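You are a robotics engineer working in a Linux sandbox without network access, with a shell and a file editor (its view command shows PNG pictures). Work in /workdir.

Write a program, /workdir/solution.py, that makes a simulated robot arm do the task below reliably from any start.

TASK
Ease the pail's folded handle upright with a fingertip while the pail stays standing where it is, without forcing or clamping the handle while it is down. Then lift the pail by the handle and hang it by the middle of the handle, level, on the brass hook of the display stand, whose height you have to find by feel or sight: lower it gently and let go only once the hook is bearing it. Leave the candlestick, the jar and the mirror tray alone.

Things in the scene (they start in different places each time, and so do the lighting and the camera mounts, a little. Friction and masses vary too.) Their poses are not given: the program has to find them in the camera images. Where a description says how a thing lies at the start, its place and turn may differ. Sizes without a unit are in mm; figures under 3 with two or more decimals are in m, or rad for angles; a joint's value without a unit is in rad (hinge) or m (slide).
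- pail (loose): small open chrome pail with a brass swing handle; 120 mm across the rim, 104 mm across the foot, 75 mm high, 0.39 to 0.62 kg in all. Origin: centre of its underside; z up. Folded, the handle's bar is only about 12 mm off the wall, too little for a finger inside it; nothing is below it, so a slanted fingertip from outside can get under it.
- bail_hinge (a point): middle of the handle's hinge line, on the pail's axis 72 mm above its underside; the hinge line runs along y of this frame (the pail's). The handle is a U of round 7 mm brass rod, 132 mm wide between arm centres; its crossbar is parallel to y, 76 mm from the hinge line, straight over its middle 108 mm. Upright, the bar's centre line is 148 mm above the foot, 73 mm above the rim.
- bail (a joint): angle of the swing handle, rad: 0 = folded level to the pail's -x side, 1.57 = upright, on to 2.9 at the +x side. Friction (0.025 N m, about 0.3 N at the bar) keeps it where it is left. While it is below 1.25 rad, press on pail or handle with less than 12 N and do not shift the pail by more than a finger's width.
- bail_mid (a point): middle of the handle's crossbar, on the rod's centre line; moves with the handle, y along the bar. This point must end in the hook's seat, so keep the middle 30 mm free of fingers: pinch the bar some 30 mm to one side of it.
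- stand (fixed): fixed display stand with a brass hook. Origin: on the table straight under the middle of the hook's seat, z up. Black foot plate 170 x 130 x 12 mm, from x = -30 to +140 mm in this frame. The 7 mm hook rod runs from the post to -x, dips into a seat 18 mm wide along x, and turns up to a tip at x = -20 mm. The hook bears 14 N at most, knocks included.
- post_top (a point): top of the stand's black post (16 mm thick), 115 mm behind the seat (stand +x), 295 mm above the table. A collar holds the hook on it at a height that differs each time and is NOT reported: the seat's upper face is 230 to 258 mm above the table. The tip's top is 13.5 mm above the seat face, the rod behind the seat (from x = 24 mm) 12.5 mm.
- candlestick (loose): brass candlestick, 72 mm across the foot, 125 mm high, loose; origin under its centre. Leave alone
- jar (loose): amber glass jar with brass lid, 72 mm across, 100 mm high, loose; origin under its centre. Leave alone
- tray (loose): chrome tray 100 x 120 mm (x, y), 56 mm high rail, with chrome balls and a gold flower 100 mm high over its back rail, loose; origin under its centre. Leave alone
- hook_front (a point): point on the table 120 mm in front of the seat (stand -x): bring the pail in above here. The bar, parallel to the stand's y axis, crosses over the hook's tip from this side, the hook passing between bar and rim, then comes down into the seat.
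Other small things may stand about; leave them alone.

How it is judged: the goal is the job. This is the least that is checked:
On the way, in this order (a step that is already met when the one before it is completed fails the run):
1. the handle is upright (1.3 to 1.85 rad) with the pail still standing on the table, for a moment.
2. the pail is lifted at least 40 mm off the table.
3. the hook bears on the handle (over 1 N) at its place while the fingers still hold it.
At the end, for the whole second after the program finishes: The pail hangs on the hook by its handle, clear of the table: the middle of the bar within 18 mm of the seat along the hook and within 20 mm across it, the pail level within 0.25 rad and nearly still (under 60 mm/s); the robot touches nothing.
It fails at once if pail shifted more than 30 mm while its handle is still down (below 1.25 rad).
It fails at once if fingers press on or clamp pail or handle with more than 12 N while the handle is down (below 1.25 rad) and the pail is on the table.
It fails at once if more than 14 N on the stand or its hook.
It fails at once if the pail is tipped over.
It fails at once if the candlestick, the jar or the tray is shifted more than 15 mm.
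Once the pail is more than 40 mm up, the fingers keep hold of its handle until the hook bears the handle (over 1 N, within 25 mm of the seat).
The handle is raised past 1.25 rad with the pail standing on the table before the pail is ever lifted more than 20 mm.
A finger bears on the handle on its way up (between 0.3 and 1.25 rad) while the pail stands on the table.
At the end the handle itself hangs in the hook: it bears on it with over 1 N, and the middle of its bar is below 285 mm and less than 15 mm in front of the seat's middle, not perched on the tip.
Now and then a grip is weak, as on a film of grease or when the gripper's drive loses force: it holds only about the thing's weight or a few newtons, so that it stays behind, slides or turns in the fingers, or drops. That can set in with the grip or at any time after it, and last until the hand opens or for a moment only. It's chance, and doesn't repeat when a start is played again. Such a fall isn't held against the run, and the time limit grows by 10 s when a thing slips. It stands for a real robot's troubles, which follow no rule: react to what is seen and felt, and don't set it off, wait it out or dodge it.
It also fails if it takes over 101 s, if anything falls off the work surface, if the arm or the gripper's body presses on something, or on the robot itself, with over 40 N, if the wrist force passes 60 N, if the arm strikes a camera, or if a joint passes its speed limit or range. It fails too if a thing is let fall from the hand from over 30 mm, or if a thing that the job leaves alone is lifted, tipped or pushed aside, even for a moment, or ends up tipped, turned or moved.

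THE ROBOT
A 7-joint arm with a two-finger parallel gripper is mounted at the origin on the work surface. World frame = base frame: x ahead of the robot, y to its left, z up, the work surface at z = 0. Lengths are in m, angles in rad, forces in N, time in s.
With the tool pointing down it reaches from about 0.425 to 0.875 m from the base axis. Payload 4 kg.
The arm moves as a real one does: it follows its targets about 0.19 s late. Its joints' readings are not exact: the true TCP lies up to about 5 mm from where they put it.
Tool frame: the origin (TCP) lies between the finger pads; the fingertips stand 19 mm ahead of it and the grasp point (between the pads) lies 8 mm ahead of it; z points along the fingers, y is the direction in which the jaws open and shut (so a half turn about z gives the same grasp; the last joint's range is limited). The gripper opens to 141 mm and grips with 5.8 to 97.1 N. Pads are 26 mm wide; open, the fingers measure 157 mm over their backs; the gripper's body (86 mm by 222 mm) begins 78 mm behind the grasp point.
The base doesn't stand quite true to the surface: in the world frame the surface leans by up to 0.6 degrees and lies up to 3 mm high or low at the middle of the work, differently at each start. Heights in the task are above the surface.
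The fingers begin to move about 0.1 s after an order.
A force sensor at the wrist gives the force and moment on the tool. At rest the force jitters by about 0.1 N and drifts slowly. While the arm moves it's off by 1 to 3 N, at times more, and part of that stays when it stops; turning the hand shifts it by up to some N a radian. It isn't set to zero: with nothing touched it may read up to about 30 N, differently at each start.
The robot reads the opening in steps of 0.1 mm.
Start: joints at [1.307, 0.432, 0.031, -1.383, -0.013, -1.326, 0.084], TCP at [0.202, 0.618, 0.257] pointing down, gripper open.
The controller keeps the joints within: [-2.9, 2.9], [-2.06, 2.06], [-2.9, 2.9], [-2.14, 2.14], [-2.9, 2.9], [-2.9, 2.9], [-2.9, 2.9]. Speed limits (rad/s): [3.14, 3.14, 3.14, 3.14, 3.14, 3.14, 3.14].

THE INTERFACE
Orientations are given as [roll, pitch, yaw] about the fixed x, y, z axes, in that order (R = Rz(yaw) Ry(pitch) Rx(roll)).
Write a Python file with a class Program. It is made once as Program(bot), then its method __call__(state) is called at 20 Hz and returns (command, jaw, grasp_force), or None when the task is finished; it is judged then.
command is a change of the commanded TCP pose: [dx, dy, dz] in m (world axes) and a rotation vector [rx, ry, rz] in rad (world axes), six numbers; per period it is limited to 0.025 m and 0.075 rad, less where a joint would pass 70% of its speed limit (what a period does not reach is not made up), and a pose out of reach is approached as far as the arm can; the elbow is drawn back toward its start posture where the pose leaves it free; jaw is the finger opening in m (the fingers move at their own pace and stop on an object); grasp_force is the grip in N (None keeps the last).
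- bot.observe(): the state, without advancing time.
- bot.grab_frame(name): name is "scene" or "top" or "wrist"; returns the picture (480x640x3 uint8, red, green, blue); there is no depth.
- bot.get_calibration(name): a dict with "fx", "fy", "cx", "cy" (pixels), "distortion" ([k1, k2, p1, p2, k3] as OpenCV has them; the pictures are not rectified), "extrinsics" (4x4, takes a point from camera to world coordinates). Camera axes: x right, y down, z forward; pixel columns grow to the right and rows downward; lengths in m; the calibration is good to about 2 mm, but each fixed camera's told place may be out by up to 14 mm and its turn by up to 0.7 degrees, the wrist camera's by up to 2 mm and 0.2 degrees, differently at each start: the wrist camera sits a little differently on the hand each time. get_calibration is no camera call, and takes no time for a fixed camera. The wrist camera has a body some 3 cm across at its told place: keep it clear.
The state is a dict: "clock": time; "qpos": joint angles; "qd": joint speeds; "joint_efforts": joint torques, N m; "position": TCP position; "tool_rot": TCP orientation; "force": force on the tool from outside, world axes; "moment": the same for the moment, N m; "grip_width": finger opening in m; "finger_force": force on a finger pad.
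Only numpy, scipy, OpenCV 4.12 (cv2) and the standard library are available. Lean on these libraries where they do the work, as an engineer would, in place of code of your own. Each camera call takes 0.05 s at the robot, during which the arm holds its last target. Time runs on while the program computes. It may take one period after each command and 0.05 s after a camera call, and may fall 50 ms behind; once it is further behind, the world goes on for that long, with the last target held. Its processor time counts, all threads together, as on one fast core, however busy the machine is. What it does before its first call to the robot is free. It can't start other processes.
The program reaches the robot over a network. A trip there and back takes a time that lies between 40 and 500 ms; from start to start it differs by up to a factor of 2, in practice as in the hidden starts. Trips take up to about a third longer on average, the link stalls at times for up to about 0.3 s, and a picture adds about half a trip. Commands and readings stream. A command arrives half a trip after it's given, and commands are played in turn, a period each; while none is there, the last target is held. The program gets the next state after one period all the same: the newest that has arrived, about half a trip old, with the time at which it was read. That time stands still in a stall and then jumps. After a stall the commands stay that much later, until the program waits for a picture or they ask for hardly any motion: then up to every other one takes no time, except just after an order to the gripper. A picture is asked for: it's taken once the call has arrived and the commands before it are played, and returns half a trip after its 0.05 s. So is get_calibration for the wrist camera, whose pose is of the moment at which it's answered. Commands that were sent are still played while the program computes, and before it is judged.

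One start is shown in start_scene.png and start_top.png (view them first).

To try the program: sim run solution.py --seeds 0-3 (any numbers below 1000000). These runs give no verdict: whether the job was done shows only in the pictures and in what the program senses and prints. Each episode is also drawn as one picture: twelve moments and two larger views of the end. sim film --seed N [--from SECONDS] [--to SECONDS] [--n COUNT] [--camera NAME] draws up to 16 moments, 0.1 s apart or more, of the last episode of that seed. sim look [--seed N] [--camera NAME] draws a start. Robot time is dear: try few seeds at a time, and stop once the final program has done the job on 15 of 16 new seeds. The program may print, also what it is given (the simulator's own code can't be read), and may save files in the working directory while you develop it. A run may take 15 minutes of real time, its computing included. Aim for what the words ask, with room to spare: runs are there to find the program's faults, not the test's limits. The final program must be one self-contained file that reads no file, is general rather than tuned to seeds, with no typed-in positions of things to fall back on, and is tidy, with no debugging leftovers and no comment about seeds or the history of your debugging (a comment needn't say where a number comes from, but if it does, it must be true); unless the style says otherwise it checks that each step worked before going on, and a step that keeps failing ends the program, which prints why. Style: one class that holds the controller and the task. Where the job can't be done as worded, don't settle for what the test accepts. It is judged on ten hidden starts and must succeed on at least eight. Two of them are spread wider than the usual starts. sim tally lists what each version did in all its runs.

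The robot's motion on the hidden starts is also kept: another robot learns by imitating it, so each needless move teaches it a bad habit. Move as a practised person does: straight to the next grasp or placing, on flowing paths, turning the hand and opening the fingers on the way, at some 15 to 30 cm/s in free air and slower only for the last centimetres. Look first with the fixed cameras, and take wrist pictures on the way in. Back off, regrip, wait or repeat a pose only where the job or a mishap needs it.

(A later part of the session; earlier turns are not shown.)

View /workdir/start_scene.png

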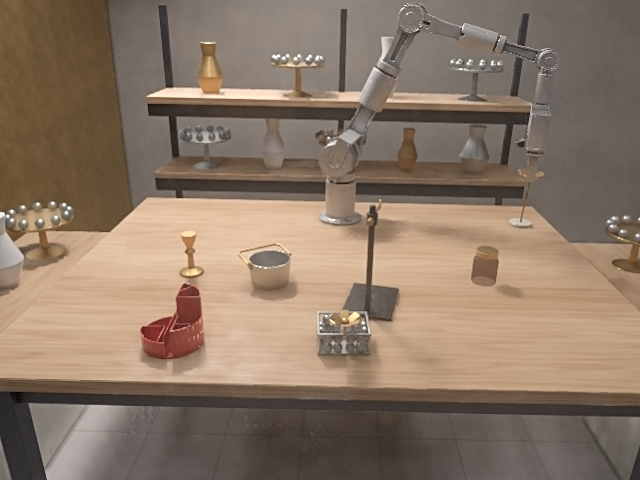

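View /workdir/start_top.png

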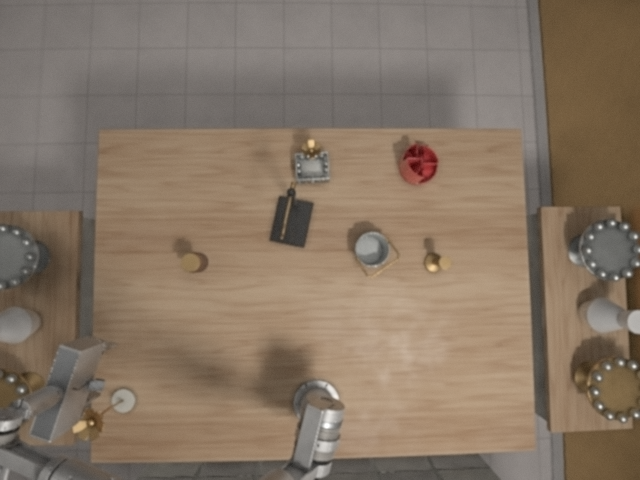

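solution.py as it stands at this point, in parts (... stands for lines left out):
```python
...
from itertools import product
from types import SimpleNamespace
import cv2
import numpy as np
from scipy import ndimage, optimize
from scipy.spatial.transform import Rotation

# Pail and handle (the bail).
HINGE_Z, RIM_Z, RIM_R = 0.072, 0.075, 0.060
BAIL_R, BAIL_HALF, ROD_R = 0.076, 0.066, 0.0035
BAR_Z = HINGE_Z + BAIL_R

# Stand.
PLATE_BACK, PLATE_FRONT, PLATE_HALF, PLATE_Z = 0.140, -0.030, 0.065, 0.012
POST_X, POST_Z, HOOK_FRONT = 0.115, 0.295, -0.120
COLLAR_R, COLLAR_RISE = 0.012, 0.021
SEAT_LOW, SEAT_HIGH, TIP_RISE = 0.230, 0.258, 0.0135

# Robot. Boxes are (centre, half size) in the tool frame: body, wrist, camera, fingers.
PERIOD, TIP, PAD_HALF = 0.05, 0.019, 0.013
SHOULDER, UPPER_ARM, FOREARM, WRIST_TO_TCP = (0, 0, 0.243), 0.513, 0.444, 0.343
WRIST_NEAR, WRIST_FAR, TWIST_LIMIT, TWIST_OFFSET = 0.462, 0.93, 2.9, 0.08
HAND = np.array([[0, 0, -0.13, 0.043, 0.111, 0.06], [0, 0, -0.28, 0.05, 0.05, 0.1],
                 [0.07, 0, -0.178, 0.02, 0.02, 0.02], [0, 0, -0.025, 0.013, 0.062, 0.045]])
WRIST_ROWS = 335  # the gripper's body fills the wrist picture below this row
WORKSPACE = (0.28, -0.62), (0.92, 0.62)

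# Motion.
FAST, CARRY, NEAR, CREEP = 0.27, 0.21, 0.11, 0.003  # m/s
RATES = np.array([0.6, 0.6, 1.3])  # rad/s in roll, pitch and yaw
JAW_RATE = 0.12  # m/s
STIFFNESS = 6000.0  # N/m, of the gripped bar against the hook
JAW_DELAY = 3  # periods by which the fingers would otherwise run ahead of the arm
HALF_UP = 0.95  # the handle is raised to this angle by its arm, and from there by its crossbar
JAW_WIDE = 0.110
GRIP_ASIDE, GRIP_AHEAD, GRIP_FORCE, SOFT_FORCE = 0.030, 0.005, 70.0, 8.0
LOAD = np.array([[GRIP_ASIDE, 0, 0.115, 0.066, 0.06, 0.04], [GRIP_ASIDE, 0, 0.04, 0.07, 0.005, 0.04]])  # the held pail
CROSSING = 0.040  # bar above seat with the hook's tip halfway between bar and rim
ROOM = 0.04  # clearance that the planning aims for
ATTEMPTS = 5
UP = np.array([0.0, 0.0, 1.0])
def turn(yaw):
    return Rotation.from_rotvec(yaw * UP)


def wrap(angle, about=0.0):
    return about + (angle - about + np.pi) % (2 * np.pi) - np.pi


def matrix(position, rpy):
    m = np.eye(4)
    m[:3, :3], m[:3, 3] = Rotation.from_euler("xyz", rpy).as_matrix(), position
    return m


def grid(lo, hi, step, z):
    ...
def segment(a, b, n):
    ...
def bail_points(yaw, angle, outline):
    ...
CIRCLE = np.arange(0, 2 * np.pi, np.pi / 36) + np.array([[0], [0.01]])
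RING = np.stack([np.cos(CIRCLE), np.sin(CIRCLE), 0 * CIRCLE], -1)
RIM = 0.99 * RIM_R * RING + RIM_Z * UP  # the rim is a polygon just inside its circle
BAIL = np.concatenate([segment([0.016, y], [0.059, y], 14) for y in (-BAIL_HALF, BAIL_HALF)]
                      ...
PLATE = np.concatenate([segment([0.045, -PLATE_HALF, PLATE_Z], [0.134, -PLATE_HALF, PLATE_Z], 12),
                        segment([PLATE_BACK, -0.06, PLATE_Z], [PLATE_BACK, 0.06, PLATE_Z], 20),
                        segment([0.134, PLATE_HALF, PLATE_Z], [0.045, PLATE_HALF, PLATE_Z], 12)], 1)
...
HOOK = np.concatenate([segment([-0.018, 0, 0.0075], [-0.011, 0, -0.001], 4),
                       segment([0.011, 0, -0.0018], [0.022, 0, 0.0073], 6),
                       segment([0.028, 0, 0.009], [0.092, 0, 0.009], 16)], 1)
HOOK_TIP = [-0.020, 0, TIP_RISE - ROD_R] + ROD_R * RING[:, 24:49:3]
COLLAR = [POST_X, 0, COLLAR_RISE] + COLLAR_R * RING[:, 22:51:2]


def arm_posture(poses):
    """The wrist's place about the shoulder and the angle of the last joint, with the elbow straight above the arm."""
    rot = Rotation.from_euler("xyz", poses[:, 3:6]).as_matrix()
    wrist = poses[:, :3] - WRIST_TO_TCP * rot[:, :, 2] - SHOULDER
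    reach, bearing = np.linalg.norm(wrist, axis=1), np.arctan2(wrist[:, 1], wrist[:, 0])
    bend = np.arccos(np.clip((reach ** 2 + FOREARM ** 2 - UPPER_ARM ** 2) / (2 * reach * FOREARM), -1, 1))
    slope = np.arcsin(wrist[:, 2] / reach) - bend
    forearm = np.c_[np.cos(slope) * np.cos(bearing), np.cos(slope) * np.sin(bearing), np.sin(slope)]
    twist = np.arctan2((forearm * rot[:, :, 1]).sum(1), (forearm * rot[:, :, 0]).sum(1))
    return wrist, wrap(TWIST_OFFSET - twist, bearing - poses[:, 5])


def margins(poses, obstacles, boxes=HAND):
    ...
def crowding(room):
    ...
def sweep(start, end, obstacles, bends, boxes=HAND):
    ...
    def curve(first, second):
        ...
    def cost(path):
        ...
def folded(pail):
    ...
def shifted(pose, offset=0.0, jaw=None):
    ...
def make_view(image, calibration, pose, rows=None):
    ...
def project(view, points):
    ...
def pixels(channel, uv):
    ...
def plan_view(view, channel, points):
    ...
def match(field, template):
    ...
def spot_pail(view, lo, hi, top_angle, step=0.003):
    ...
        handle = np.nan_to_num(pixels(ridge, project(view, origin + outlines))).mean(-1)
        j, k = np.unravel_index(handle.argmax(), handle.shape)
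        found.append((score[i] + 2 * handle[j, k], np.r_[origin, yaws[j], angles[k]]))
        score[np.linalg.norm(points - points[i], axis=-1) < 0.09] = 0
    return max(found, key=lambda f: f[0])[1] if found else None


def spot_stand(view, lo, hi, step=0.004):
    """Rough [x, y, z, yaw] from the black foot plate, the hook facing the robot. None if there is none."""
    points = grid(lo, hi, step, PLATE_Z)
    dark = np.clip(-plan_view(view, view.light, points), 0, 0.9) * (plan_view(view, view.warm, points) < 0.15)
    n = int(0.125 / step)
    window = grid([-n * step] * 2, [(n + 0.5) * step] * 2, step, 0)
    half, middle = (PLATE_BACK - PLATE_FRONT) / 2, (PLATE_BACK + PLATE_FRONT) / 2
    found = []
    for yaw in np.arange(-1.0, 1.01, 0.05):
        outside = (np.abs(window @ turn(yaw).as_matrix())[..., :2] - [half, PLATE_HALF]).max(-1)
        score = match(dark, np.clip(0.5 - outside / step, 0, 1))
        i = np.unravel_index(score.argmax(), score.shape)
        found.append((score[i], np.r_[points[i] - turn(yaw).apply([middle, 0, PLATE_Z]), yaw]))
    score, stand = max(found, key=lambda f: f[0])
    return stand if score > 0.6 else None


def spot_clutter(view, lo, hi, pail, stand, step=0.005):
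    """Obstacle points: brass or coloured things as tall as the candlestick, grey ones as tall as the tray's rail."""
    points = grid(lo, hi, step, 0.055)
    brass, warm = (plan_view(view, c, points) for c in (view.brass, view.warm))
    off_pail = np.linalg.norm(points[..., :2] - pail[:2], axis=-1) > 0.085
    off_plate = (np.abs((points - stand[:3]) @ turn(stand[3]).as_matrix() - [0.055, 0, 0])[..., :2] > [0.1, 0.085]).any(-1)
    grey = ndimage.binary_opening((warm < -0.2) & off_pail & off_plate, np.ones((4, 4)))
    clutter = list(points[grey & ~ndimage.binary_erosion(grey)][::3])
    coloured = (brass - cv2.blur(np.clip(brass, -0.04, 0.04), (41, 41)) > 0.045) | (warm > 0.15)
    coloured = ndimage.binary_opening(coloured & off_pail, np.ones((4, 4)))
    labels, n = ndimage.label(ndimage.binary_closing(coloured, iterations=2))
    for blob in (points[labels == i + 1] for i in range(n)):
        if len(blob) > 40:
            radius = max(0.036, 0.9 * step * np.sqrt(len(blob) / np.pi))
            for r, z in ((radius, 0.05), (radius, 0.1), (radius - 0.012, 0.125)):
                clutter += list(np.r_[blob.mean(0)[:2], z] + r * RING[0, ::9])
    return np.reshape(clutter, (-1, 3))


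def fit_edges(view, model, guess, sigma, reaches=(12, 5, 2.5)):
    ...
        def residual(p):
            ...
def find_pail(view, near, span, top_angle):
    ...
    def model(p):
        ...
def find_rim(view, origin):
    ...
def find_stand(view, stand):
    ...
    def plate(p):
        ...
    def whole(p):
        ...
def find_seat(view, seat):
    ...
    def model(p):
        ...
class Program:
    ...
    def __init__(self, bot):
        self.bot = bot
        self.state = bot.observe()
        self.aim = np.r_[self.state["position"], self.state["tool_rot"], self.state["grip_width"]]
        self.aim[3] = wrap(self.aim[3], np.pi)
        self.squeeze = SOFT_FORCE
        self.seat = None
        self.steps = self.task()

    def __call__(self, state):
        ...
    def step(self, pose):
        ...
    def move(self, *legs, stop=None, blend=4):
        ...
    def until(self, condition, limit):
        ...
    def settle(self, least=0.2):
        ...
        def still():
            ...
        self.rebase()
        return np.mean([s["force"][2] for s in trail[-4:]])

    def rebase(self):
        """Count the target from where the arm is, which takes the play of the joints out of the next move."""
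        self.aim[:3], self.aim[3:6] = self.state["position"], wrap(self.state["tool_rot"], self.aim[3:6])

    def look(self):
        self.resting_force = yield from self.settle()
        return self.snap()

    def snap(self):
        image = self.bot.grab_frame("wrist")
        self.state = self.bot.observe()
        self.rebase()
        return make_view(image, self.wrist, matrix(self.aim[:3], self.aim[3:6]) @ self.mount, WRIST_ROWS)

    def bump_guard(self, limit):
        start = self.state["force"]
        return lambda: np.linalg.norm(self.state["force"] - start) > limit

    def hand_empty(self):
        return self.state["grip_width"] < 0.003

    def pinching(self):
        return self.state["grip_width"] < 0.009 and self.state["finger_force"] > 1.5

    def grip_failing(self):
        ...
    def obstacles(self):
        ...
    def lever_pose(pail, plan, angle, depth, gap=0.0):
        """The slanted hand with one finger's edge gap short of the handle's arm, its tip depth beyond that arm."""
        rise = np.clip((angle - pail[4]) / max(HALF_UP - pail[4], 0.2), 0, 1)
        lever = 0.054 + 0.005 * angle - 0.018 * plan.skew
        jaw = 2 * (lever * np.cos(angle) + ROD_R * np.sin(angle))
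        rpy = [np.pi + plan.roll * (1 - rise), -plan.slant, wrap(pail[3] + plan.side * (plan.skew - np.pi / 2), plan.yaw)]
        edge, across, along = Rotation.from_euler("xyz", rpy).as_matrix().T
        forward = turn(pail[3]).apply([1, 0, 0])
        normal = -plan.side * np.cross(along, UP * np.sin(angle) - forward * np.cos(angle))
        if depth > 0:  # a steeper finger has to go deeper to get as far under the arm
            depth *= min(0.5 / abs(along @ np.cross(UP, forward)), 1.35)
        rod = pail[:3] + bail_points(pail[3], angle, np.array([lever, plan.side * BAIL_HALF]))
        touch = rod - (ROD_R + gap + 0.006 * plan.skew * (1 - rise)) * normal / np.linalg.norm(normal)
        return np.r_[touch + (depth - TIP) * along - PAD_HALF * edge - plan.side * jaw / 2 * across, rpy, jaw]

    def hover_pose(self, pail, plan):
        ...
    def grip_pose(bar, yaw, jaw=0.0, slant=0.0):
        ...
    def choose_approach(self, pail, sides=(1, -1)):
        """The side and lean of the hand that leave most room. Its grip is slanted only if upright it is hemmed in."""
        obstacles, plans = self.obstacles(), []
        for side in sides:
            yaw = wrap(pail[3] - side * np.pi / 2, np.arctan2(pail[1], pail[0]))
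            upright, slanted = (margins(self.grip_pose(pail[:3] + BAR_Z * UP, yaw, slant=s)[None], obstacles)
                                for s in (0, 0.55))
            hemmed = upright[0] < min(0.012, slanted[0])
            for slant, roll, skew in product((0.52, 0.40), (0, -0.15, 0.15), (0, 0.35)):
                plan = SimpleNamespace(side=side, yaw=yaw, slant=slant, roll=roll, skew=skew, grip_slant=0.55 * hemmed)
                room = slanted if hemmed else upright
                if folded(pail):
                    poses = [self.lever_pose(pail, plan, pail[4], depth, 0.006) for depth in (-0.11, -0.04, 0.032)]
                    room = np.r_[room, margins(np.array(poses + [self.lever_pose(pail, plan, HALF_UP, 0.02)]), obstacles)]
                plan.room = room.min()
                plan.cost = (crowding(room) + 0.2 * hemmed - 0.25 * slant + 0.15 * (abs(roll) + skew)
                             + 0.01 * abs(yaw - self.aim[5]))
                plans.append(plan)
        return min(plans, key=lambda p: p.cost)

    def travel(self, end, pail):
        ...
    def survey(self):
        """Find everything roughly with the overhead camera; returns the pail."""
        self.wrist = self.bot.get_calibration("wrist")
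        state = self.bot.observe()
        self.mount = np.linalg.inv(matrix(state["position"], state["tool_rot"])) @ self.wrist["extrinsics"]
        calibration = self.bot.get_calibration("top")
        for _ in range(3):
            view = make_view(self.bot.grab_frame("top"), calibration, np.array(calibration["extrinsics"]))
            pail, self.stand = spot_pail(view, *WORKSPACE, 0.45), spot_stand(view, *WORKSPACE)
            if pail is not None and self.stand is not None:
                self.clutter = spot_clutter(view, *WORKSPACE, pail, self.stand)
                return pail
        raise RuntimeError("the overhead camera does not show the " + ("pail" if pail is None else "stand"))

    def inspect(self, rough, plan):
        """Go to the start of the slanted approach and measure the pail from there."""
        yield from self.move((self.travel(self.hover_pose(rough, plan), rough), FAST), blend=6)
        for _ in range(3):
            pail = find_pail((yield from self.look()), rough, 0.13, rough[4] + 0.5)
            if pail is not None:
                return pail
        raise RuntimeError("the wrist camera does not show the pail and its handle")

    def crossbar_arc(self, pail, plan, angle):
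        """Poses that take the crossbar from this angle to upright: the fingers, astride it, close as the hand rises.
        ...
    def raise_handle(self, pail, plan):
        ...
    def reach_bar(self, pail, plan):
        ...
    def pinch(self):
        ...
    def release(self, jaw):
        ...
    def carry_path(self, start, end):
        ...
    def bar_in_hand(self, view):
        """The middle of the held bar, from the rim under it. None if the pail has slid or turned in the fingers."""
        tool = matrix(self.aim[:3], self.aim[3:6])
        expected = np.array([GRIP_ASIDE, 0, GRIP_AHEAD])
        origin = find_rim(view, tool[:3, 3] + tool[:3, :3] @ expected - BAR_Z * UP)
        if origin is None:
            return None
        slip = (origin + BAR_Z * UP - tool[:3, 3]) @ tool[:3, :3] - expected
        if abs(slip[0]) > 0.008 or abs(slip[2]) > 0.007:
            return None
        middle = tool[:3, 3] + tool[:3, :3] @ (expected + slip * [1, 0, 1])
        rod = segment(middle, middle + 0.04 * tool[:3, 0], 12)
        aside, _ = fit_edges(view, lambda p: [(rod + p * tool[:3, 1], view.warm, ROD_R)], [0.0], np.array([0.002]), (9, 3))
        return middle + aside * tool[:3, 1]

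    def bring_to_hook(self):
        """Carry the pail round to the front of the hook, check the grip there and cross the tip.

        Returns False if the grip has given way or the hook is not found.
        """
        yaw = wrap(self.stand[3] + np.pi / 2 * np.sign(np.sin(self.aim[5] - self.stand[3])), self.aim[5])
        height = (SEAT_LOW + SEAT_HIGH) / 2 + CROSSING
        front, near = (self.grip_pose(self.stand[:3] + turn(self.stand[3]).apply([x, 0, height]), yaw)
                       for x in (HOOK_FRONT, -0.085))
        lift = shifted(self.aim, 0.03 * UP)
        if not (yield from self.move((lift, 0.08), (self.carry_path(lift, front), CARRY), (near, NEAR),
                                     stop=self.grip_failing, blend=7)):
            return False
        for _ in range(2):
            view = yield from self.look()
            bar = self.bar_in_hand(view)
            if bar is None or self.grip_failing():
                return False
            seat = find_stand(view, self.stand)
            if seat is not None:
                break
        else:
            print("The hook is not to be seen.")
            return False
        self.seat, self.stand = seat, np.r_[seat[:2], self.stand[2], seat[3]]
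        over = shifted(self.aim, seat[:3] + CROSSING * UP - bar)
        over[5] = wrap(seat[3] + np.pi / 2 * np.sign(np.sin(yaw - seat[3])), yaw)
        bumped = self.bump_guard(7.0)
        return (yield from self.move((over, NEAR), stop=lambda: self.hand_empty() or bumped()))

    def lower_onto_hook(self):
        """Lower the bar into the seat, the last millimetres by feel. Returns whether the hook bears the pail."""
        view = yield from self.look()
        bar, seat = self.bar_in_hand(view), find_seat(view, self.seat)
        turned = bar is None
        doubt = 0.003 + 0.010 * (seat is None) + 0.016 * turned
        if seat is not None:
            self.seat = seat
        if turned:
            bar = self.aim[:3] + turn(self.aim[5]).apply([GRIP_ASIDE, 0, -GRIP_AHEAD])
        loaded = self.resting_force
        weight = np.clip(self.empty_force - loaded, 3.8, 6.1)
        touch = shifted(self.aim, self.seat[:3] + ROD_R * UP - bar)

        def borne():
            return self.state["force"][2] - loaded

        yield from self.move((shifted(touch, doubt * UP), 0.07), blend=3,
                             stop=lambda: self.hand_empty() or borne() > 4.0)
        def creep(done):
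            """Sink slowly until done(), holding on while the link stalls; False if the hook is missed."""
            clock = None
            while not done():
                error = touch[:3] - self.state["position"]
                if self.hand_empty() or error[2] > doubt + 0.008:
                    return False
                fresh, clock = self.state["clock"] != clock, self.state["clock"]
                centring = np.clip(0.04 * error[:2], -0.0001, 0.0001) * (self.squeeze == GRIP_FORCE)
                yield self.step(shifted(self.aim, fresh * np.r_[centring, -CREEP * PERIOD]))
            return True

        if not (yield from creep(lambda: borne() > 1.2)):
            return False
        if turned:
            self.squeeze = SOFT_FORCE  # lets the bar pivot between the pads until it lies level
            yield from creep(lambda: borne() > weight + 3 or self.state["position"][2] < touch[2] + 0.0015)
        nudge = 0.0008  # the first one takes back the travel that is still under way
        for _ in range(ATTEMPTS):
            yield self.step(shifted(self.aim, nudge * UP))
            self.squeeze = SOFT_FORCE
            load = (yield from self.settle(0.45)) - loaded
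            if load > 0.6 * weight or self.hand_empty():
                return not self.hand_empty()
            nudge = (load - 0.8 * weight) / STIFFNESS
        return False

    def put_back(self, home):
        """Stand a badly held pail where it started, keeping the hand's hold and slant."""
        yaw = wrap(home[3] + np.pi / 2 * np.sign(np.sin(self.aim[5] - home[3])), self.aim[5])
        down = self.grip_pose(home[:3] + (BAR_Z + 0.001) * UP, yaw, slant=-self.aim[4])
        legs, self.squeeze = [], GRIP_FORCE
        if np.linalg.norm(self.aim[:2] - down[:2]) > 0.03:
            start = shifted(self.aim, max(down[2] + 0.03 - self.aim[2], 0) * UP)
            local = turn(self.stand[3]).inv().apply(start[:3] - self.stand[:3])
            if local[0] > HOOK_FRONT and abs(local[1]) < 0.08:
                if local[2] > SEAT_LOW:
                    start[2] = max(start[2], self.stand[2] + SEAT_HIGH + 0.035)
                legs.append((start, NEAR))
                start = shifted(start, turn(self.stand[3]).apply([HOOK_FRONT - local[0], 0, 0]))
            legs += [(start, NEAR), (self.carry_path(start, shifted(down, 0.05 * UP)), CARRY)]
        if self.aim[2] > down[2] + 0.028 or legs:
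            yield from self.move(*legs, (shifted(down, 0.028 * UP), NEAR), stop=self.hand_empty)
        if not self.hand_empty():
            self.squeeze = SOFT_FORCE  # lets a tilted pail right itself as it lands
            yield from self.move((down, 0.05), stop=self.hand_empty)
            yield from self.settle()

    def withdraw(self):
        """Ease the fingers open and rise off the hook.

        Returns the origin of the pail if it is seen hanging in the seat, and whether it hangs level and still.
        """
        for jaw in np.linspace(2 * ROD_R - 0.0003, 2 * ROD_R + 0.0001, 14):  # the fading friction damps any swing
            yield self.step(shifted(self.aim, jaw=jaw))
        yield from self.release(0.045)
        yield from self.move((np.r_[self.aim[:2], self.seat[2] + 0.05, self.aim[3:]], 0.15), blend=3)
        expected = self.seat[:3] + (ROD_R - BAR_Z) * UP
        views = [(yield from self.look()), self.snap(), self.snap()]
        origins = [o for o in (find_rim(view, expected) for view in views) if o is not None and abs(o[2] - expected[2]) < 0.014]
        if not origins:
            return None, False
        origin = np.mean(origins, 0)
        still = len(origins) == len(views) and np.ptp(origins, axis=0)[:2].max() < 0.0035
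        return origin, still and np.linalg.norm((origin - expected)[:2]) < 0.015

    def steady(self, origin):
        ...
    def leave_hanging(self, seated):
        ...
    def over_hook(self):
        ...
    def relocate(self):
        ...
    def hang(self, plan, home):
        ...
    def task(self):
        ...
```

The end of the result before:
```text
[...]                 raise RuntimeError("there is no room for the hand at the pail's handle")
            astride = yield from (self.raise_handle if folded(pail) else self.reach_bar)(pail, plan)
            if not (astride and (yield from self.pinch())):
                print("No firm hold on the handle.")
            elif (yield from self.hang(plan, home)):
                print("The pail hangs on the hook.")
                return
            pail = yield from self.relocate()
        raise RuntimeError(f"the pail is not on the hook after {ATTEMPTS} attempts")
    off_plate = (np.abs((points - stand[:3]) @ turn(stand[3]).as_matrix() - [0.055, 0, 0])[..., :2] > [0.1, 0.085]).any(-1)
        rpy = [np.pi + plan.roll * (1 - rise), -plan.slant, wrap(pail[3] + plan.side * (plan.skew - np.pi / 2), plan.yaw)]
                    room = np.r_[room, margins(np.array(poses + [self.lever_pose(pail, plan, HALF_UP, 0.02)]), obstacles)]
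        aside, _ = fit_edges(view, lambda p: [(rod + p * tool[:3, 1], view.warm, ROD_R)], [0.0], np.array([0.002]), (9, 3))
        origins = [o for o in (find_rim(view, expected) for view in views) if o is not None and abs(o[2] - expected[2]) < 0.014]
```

```bash
cd /workdir; python3 - <<'E'
s=open('solution.py').read()
def rep(a,b):
    global s
    assert s.count(a)==1,a
    s=s.replace(a,b)
def between(a,b,new):
    global s
    i=s.index(a);j=s.index(b,i) if b else len(s)
    s=s[:i]+new+s[j:]
between("def spot_stand","def spot_clutter",'''def spot_stand(top, scene, lo, hi, step=0.004):
    """Rough [x, y, z, yaw]: a black plate in the top view with a post on it in the scene view. None if there is none.

    The hook is taken to face the robot.
    """
    points = grid(lo, hi, step, PLATE_Z)
    dark = np.clip(-plan_view(top, top.light, points), 0, 0.9) * (plan_view(top, top.warm, points) < 0.15)
    n = int(0.125 / step)
    window = grid([-n * step] * 2, [(n + 0.5) * step] * 2, step, 0)
    yaws = np.arange(-1.0, 1.01, 0.05)
    scores = np.array([match(dark, np.clip(0.5 - off_plate(window, yaw) / step, 0, 1)) for yaw in yaws])
    score, found = scores.max(0), []
    posts = np.array([[[POST_X, y, z] for z in np.linspace(0.1, 0.22, 9)] for y in np.arange(-0.06, 0.061, 0.004)])
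    while score.max() > 0.6 and len(found) < 3:
        i, j = np.unravel_index(score.argmax(), score.shape)
        yaw = yaws[scores[:, i, j].argmax()]
        origin = points[i, j] - turn(yaw).apply([PLATE_MIDDLE, 0, PLATE_Z])
        light = np.nan_to_num(pixels(scene.light, project(scene, origin + posts @ turn(yaw).as_matrix().T)))
        post = np.median(np.minimum(light[:-10], light[10:]) - light[5:-5], axis=1).max()
        found.append((score[i, j] + np.clip(post, 0, 0.3), np.r_[origin, yaw]))
        score[np.linalg.norm(points - points[i, j], axis=-1) < 0.1] = 0
    return max(found, key=lambda f: f[0])[1] if found else None


''')
rep("def arm_posture",'''def off_plate(offsets, yaw):
    """How far points, given about the middle of the stand's plate, lie outside it."""
    return (np.abs(offsets @ turn(yaw).as_matrix())[..., :2] - [PLATE_BACK - PLATE_MIDDLE, PLATE_HALF]).max(-1)


def arm_posture''')
rep("POST_X, POST_Z, HOOK","PLATE_MIDDLE = (PLATE_BACK + PLATE_FRONT) / 2\nPOST_X, POST_Z, HOOK")
between("    off_plate = (np.abs","    clutter = list","""    off_stand = off_plate(points - stand[:3] - turn(stand[3]).apply([PLATE_MIDDLE, 0, 0]), stand[3]) > 0.02
    grey = ndimage.binary_opening((warm < -0.2) & off_pail & off_stand, np.ones((4, 4)))
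""")
between('        calibration = self.bot.get_calibration("top")',"    def inspect",'''        for _ in range(3):
            top, scene = self.fixed_view("top"), self.fixed_view("scene")
            pail, self.stand = spot_pail(top, *WORKSPACE, 0.45), spot_stand(top, scene, *WORKSPACE)
            if pail is not None and self.stand is not None:
                self.clutter = spot_clutter(top, *WORKSPACE, pail, self.stand)
                return pail
        raise RuntimeError("the fixed cameras do not show the " + ("pail" if pail is None else "stand"))

''')
rep("roughly with the overhead camera;","roughly with the fixed cameras;")
rep("    def bump_guard",'''    def fixed_view(self, name):
        calibration = self.bot.get_calibration(name)
        return make_view(self.bot.grab_frame(name), calibration, np.array(calibration["extrinsics"]))

    def bump_guard''')
rep("def matrix(",'''def square_to(frame_yaw, hand_yaw):
    """The yaw nearest to the hand's that lays the held bar along the frame's y axis."""
    return wrap(frame_yaw + np.pi / 2 * np.sign(np.sin(hand_yaw - frame_yaw)), hand_yaw)


def matrix(''')
rep("wrap(self.stand[3] + np.pi / 2 * np.sign(np.sin(self.aim[5] - self.stand[3])), self.aim[5])","square_to(self.stand[3], self.aim[5])")
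rep("wrap(seat[3] + np.pi / 2 * np.sign(np.sin(yaw - seat[3])), yaw)","square_to(seat[3], yaw)")
rep("wrap(home[3] + np.pi / 2 * np.sign(np.sin(self.aim[5] - home[3])), self.aim[5])","square_to(home[3], self.aim[5])")
between("        loaded = self.resting_force","    def put_back",'''        weight = np.clip(self.empty_force - self.resting_force, *WEIGHTS)
        touch = shifted(self.aim, self.seat[:3] + ROD_R * UP - bar)
        yield from self.move((shifted(touch, doubt * UP), 0.07), blend=3,
                             stop=lambda: self.hand_empty() or self.borne() > 4.0)
        load = 0.0
        for _ in range(ATTEMPTS):
            if load < TOUCH_FORCE:
                if not (yield from self.creep(touch, doubt, lambda: self.borne() > TOUCH_FORCE)):
                    return False
                if turned:
                    self.squeeze = SOFT_FORCE  # lets the bar pivot between the pads until it lies level
                    yield from self.creep(touch, doubt, lambda: self.borne() > weight + 3
                                          or self.state["position"][2] < touch[2] + 0.0015)
                nudge = 0.0008  # takes back the travel that is still under way
            else:
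                nudge = (load - 0.8 * weight) / STIFFNESS
            yield self.step(shifted(self.aim, nudge * UP))
            load = (yield from self.settle(0.45)) - self.resting_force
            if load > 0.6 * weight or self.hand_empty():
                return not self.hand_empty()
        return False

''')
rep("    def lower_onto_hook",'''    def creep(self, touch, doubt, done):
        """Sink slowly towards the pose touch until done(), not while the link stalls. False if the hook is missed."""
        clock = None
        while not done():
            error = touch[:3] - self.state["position"]
            if self.hand_empty() or error[2] > doubt + 0.008:
                return False
            fresh, clock = self.state["clock"] != clock, self.state["clock"]
            centring = np.clip(0.04 * error[:2], -0.0001, 0.0001) * (self.borne() < TOUCH_FORCE)
            yield self.step(shifted(self.aim, fresh * np.r_[centring, -CREEP * PERIOD]))
        return True

    def lower_onto_hook''')
rep("    def hand_empty",'''    def borne(self):
        """The load that has been taken off the hand since the last look."""
        return self.state["force"][2] - self.resting_force

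    def hand_empty''')
rep("BAR_Z = HINGE_Z + BAIL_R","BAR_Z = HINGE_Z + BAIL_R\nWEIGHTS = 3.8, 6.1  # N, least and most")
rep("STIFFNESS = 6000.0","TOUCH_FORCE = 1.2  # N\nSTIFFNESS = 6000.0")
rep("        self.seat = None\n","""        self.wrist = self.mount = None  # the wrist camera's calibration and its pose on the hand
        self.stand = self.seat = self.clutter = None
        self.empty_force = self.resting_force = None  # vertical force readings: before the grip, at the last look
""")
rep("""        rpy = [np.pi + plan.roll * (1 - rise), -plan.slant, wrap(pail[3] + plan.side * (plan.skew - np.pi / 2), plan.yaw)]""",
"""        yaw = wrap(pail[3] + plan.side * (plan.skew - np.pi / 2), plan.yaw)
        rpy = [np.pi + plan.roll * (1 - rise), -plan.slant, yaw]""")
rep("""                    room = np.r_[room, margins(np.array(poses + [self.lever_pose(pail, plan, HALF_UP, 0.02)]), obstacles)]""",
"""                    poses.append(self.lever_pose(pail, plan, HALF_UP, 0.02))
                    room = np.r_[room, margins(np.array(poses), obstacles)]""")
rep("view.warm, ROD_R)], [0.0], np.array([0.002]), (9, 3))","view.warm, ROD_R)],\n                             [0.0], np.array([0.002]), (9, 3))")
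rep("""        origins = [o for o in (find_rim(view, expected) for view in views) if o is not None and abs(o[2] - expected[2]) < 0.014]""",
"""        origins = [find_rim(view, expected) for view in views]
        origins = [o for o in origins if o is not None and abs(o[2] - expected[2]) < 0.014]""")
rep("    def look(self):\n",'    def look(self):\n        """A wrist picture with the arm at rest."""\n')
open('solution.py','w').write(s)
E
cat > g9.py <<'E'
import pickle,glob,solution
from solution import *
np.set_printoptions(precision=2,suppress=True,linewidth=200)
solution.max=lambda *a,**k:(k and print(np.array([f[0] for f in a[0]]),end=' '),max(*a,**k))[1]
for f in sorted(glob.glob('d/p*.pkl')):
  t=pickle.load(open(f,'rb'));v,w=[make_view(t[c],t[c+'_cal'],t[c+'_cal']['extrinsics']) for c in('top','scene')];print(spot_stand(v,w,*WORKSPACE))
E
python3 g9.py; awk 'length>120' solution.py; python3 -m pyflakes solution.py 2>/dev/null; sed -n '/^def find_pail/,/def crossbar_arc/p' solution.py
```

```text
[1.18 0.8  0.69] [0.59 0.16 0.   0.15]
[1.24 0.74 0.68] [ 0.57 -0.09  0.   -0.05]
[1.17 0.75] [ 0.61  0.16  0.   -0.3 ]
[1.2  0.73 0.68] [ 0.52 -0.25  0.   -0.2 ]
[1.23] [ 0.55  0.14  0.   -0.2 ]
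[1.2  0.71 0.64] [ 0.54 -0.23  0.   -0.25]
[1.23 0.69 0.64] [ 0.55  0.28  0.   -0.1 ]
[1.25 0.64 0.64] [ 0.53 -0.29  0.    0.15]
[1.24 0.69] [ 0.57  0.1   0.   -0.1 ]
[1.19 0.73 0.66] [ 0.59 -0.2   0.    0.25]
[1.22 0.74 0.72] [0.54 0.1  0.   0.2 ]
[1.25 0.71 0.62] [ 0.53  0.19  0.   -0.25]
[1.08 0.68] [ 0.52 -0.23  0.   -0.2 ]
[1.2] [ 0.64 -0.12  0.   -0.3 ]
[1.21 0.71] [ 0.57 -0.15  0.    0.15]
[1.19] [ 0.53  0.23  0.   -0.1 ]
[1.17 0.69 0.63] [ 0.56 -0.18  0.    0.25]
[1.13 0.72 0.7 ] [ 0.51  0.33 -0.    0.05]
[1.22 0.63 0.62] [ 0.54 -0.15 -0.    0.05]
[1.19 0.61] [ 0.58 -0.08 -0.    0.05]
def find_pail(view, near, span, top_angle):
    """[x, y, z, yaw, handle angle] of the standing pail in a wrist picture, or None."""
    def model(p):
        return [(p[:3] + RIM, view.warm, 0), (p[:3] + bail_points(p[3], p[4], BAIL), view.brass, ROD_R)]

    rough = spot_pail(view, near[:2] - span, near[:2] + span, top_angle)
    if rough is None:
        return None
    pail, (rim, bail) = fit_edges(view, model, rough, np.array([0.01, 0.01, 0.005, 0.2, 0.3]))
    if pail[4] > np.pi / 2:
        pail[3:] = wrap(pail[3] + np.pi), np.pi - pail[4]
    return pail if rim > 0.5 and bail > 0.5 else None


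def find_rim(view, origin):
    """The origin of a level pail, from its rim, if it is near the one expected. Else None."""
    origin, (rim,) = fit_edges(view, lambda p: [(p + RIM, view.warm, 0)], origin, np.full(3, 0.01), (30, 12, 5, 2.5))
    return origin if rim > 0.45 else None


def find_stand(view, stand):
    """[x, y, z, yaw] of the middle of the seat's face, from in front of the hook. None if not seen."""
    black, off_brass = view.light + view.warm, -view.brass

    def plate(p):
        return [(p[:3] + PLATE @ turn(p[3]).as_matrix().T, black, 0)]

    def whole(p):
        seat, rot = p[:3] + p[4] * UP, turn(p[3]).as_matrix().T
        return plate(p) + [(seat + HOOK[:, :14] @ rot, view.brass, ROD_R), (seat + HOOK_TIP @ rot, off_brass, 0)]

    shifts = grid([-0.027] * 2, [0.028] * 2, 0.003, 0).reshape(-1, 1, 3)
    outward = np.cross(PLATE[1] - PLATE[0], UP)[::2] * 3
    candidates = []
    for yaw in stand[3] + np.arange(-0.16, 0.17, 0.04):
        outer, inner = (pixels(black, project(view, stand[:3] + shifts + turn(yaw).apply(PLATE[0, ::2] + side)))
                        for side in (outward, -outward))
        contrast = np.clip(np.nan_to_num(outer - inner), -0.5, 0.5).mean(1)
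        candidates.append((contrast.max(), np.r_[stand[:3] + shifts[contrast.argmax(), 0], yaw]))
    foot, _ = fit_edges(view, plate, max(candidates, key=lambda c: c[0])[1], np.array([0.01, 0.01, 0.002, 0.1]), (6, 3))
    p, (edges, rod, tip) = fit_edges(view, whole, np.r_[foot, (SEAT_LOW + SEAT_HIGH) / 2],
                                     np.array([0.003, 0.003, 0.003, 0.03, 0.012]), (18, 8, 4))
    height = np.clip(p[2] + p[4], stand[2] + SEAT_LOW - 0.006, stand[2] + SEAT_HIGH + 0.006)
    return np.r_[p[:2], height, p[3]] if edges > 0.4 and rod + tip > 0.7 else None


def find_seat(view, seat):
    """The same from above the seat, where the hook's length from tip to collar gives its distance."""
    off_brass = -view.warm

    def model(p):
        rot = turn(p[3]).as_matrix().T
        return [(p[:3] + HOOK @ rot, view.brass, ROD_R), (p[:3] + HOOK_TIP @ rot, off_brass, 0),
                (p[:3] + COLLAR @ rot, view.warm, 0)]

    p, shares = fit_edges(view, model, seat, np.array([0.005, 0.005, 0.008, 0.05]), (24, 10, 4, 2.5))
    return p if min(shares) > 0.4 and abs(p[2] - seat[2]) < 0.018 else None


# ---------------------------------------------------------------- controller and task

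class Program:
    """The task is a generator that yields one command a period."""

    def __init__(self, bot):
        self.bot = bot
        self.state = bot.observe()
        self.aim = np.r_[self.state["position"], self.state["tool_rot"], self.state["grip_width"]]
        self.aim[3] = wrap(self.aim[3], np.pi)
        self.squeeze = SOFT_FORCE
        self.wrist = self.mount = None  # the wrist camera's calibration and its pose on the hand
        self.stand = self.seat = self.clutter = None
        self.empty_force = self.resting_force = None  # vertical force readings: before the grip, at the last look
        self.steps = self.task()

    def __call__(self, state):
        self.state = state
        try:
            return next(self.steps), self.aim[6], self.squeeze
        except StopIteration:
            return None
        except RuntimeError as reason:
            print("Giving up:", reason)
            return None

    # ---- motion and sensing

    def step(self, pose):
        """The command that takes the target to the pose."""
        old, self.aim = self.aim, np.array(pose)
        spin = Rotation.from_euler("xyz", pose[3:6]) * Rotation.from_euler("xyz", old[3:6]).inv()
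        return np.r_[pose[:3] - old[:3], spin.as_rotvec()]

    def move(self, *legs, stop=None, blend=4):
        """Flow through legs of (poses, speed), corners rounded. Returns False if stop() cut the move short."""
        poses, times = [self.aim], [0.0]
        for path, speed in legs:
            for pose in np.atleast_2d(path):
                d = pose - poses[-1]
                needs = np.linalg.norm(d[:3]) / speed, np.linalg.norm(d[3:6] / RATES), abs(d[6]) / JAW_RATE, 1e-6
                times.append(times[-1] + max(needs))
                poses.append(pose)
        ticks = PERIOD * np.arange(1 - blend, np.ceil(times[-1] / PERIOD) + blend + 1)
        track = np.stack([np.interp(ticks, times, column) for column in np.transpose(poses)], 1)
        track[:, 6] = np.interp(ticks - JAW_DELAY * PERIOD, times, np.array(poses)[:, 6])
        track[-1, 6] = poses[-1][6]
        window = np.hanning(2 * blend + 3)[1:-1]
        for pose in ndimage.convolve1d(track, window / window.sum(), axis=0, mode="nearest"):
            if stop and stop():
                return False
            yield self.step(pose)
        return True

    def until(self, condition, limit):
        """Hold still until the condition is met or limit seconds have passed; returns the condition."""
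        end = self.state["clock"] + limit
        while not condition() and self.state["clock"] < end:
            yield self.step(self.aim)
        return condition()

    def settle(self, least=0.2):
        """Let the arm catch up with its target; returns the mean vertical force of the last moments."""
        trail = []

        def still():
            now = self.state
            trail.append(now)
            past = [s for s in trail if s["clock"] < now["clock"] - 0.09]
            return (now["clock"] > trail[0]["clock"] + least
                    and np.linalg.norm(now["position"] - past[-1]["position"]) < 0.0007)

        yield from self.until(still, 1.5)
        self.rebase()
        return np.mean([s["force"][2] for s in trail[-4:]])

    def rebase(self):
        """Count the target from where the arm is, which takes the play of the joints out of the next move."""
        self.aim[:3], self.aim[3:6] = self.state["position"], wrap(self.state["tool_rot"], self.aim[3:6])

    def look(self):
        """A wrist picture with the arm at rest."""
        self.resting_force = yield from self.settle()
        return self.snap()

    def snap(self):
        image = self.bot.grab_frame("wrist")
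        self.state = self.bot.observe()
        self.rebase()
        return make_view(image, self.wrist, matrix(self.aim[:3], self.aim[3:6]) @ self.mount, WRIST_ROWS)

    def fixed_view(self, name):
        calibration = self.bot.get_calibration(name)
        return make_view(self.bot.grab_frame(name), calibration, np.array(calibration["extrinsics"]))

    def bump_guard(self, limit):
        start = self.state["force"]
        return lambda: np.linalg.norm(self.state["force"] - start) > limit

    def borne(self):
        """The load that has been taken off the hand since the last look."""
        return self.state["force"][2] - self.resting_force

    def hand_empty(self):
        return self.state["grip_width"] < 0.003

    def pinching(self):
        return self.state["grip_width"] < 0.009 and self.state["finger_force"] > 1.5

    def grip_failing(self):
        return self.hand_empty() or self.state["finger_force"] < 0.3 * self.squeeze

    # ---- planning

    def obstacles(self):
        hook = [[x, 0, z] for x in np.linspace(-0.025, 0.16, 8) for z in (SEAT_LOW - 0.007, SEAT_HIGH + TIP_RISE)]
        post = [[POST_X - 0.008, 0, z] for z in np.linspace(0.02, POST_Z, 8)]
        plate = [[x, y, PLATE_Z] for x in np.linspace(PLATE_FRONT, PLATE_BACK, 4) for y in (-PLATE_HALF, 0, PLATE_HALF)]
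        return np.r_[self.stand[:3] + turn(self.stand[3]).apply(hook + post + plate), self.clutter]

    @staticmethod
    def lever_pose(pail, plan, angle, depth, gap=0.0):
        """The slanted hand with one finger's edge gap short of the handle's arm, its tip depth beyond that arm."""
        rise = np.clip((angle - pail[4]) / max(HALF_UP - pail[4], 0.2), 0, 1)
        lever = 0.054 + 0.005 * angle - 0.018 * plan.skew
        jaw = 2 * (lever * np.cos(angle) + ROD_R * np.sin(angle))
        yaw = wrap(pail[3] + plan.side * (plan.skew - np.pi / 2), plan.yaw)
        rpy = [np.pi + plan.roll * (1 - rise), -plan.slant, yaw]
        edge, across, along = Rotation.from_euler("xyz", rpy).as_matrix().T
        forward = turn(pail[3]).apply([1, 0, 0])
        normal = -plan.side * np.cross(along, UP * np.sin(angle) - forward * np.cos(angle))
        if depth > 0:  # a steeper finger has to go deeper to get as far under the arm
            depth *= min(0.5 / abs(along @ np.cross(UP, forward)), 1.35)
        rod = pail[:3] + bail_points(pail[3], angle, np.array([lever, plan.side * BAIL_HALF]))
        touch = rod - (ROD_R + gap + 0.006 * plan.skew * (1 - rise)) * normal / np.linalg.norm(normal)
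        return np.r_[touch + (depth - TIP) * along - PAD_HALF * edge - plan.side * jaw / 2 * across, rpy, jaw]

    def hover_pose(self, pail, plan):
        return shifted(self.lever_pose(pail, plan, pail[4], -0.11, 0.006), jaw=JAW_WIDE)

    @staticmethod
    def grip_pose(bar, yaw, jaw=0.0, slant=0.0):
        """The hand on the bar whose middle is given, the wrist camera towards that middle."""
        rpy = [np.pi, -slant, yaw]
        pinch = bar - turn(yaw).apply([GRIP_ASIDE + 0.012 * slant, 0, 0])
        return np.r_[pinch - Rotation.from_euler("xyz", rpy).apply([0, 0, GRIP_AHEAD]), rpy, jaw]

    def choose_approach(self, pail, sides=(1, -1)):
        """The side and lean of the hand that leave most room. Its grip is slanted only if upright it is hemmed in."""
        obstacles, plans = self.obstacles(), []
        for side in sides:
            yaw = wrap(pail[3] - side * np.pi / 2, np.arctan2(pail[1], pail[0]))
            upright, slanted = (margins(self.grip_pose(pail[:3] + BAR_Z * UP, yaw, slant=s)[None], obstacles)
                                for s in (0, 0.55))
            hemmed = upright[0] < min(0.012, slanted[0])
            for slant, roll, skew in product((0.52, 0.40), (0, -0.15, 0.15), (0, 0.35)):
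                plan = SimpleNamespace(side=side, yaw=yaw, slant=slant, roll=roll, skew=skew, grip_slant=0.55 * hemmed)
                room = slanted if hemmed else upright
                if folded(pail):
                    poses = [self.lever_pose(pail, plan, pail[4], depth, 0.006) for depth in (-0.11, -0.04, 0.032)]
                    poses.append(self.lever_pose(pail, plan, HALF_UP, 0.02))
                    room = np.r_[room, margins(np.array(poses), obstacles)]
                plan.room = room.min()
                plan.cost = (crowding(room) + 0.2 * hemmed - 0.25 * slant + 0.15 * (abs(roll) + skew)
                             + 0.01 * abs(yaw - self.aim[5]))
                plans.append(plan)
        return min(plans, key=lambda p: p.cost)

    def travel(self, end, pail):
        """A free-air path for the empty hand."""
        around = pail[:3] + np.r_[RIM[0, ::9], bail_points(pail[3], pail[4], BAIL[0, ::4])]
        size = min(1.0, 0.3 + np.linalg.norm(end[:3] - self.aim[:3]) + 0.2 * abs(end[5] - self.aim[5]))
        offsets = [size * np.array([-x, 0, z]) for x in (0, 0.08, 0.16) for z in (0.04, 0.12, 0.22)]
        return sweep(self.aim, end, np.r_[self.obstacles(), around], [(k * o, o) for o in offsets for k in (0.4, 1)])

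    # ---- steps of the task

    def survey(self):
        """Find everything roughly with the fixed cameras; returns the pail."""
        self.wrist = self.bot.get_calibration("wrist")
        state = self.bot.observe()
        self.mount = np.linalg.inv(matrix(state["position"], state["tool_rot"])) @ self.wrist["extrinsics"]
        for _ in range(3):
            top, scene = self.fixed_view("top"), self.fixed_view("scene")
            pail, self.stand = spot_pail(top, *WORKSPACE, 0.45), spot_stand(top, scene, *WORKSPACE)
            if pail is not None and self.stand is not None:
                self.clutter = spot_clutter(top, *WORKSPACE, pail, self.stand)
                return pail
        raise RuntimeError("the fixed cameras do not show the " + ("pail" if pail is None else "stand"))

    def inspect(self, rough, plan):
        """Go to the start of the slanted approach and measure the pail from there."""
        yield from self.move((self.travel(self.hover_pose(rough, plan), rough), FAST), blend=6)
        for _ in range(3):
            pail = find_pail((yield from self.look()), rough, 0.13, rough[4] + 0.5)
            if pail is not None:
                return pail
        raise RuntimeError("the wrist camera does not show the pail and its handle")

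    def crossbar_arc(self, pail, plan, angle):
```

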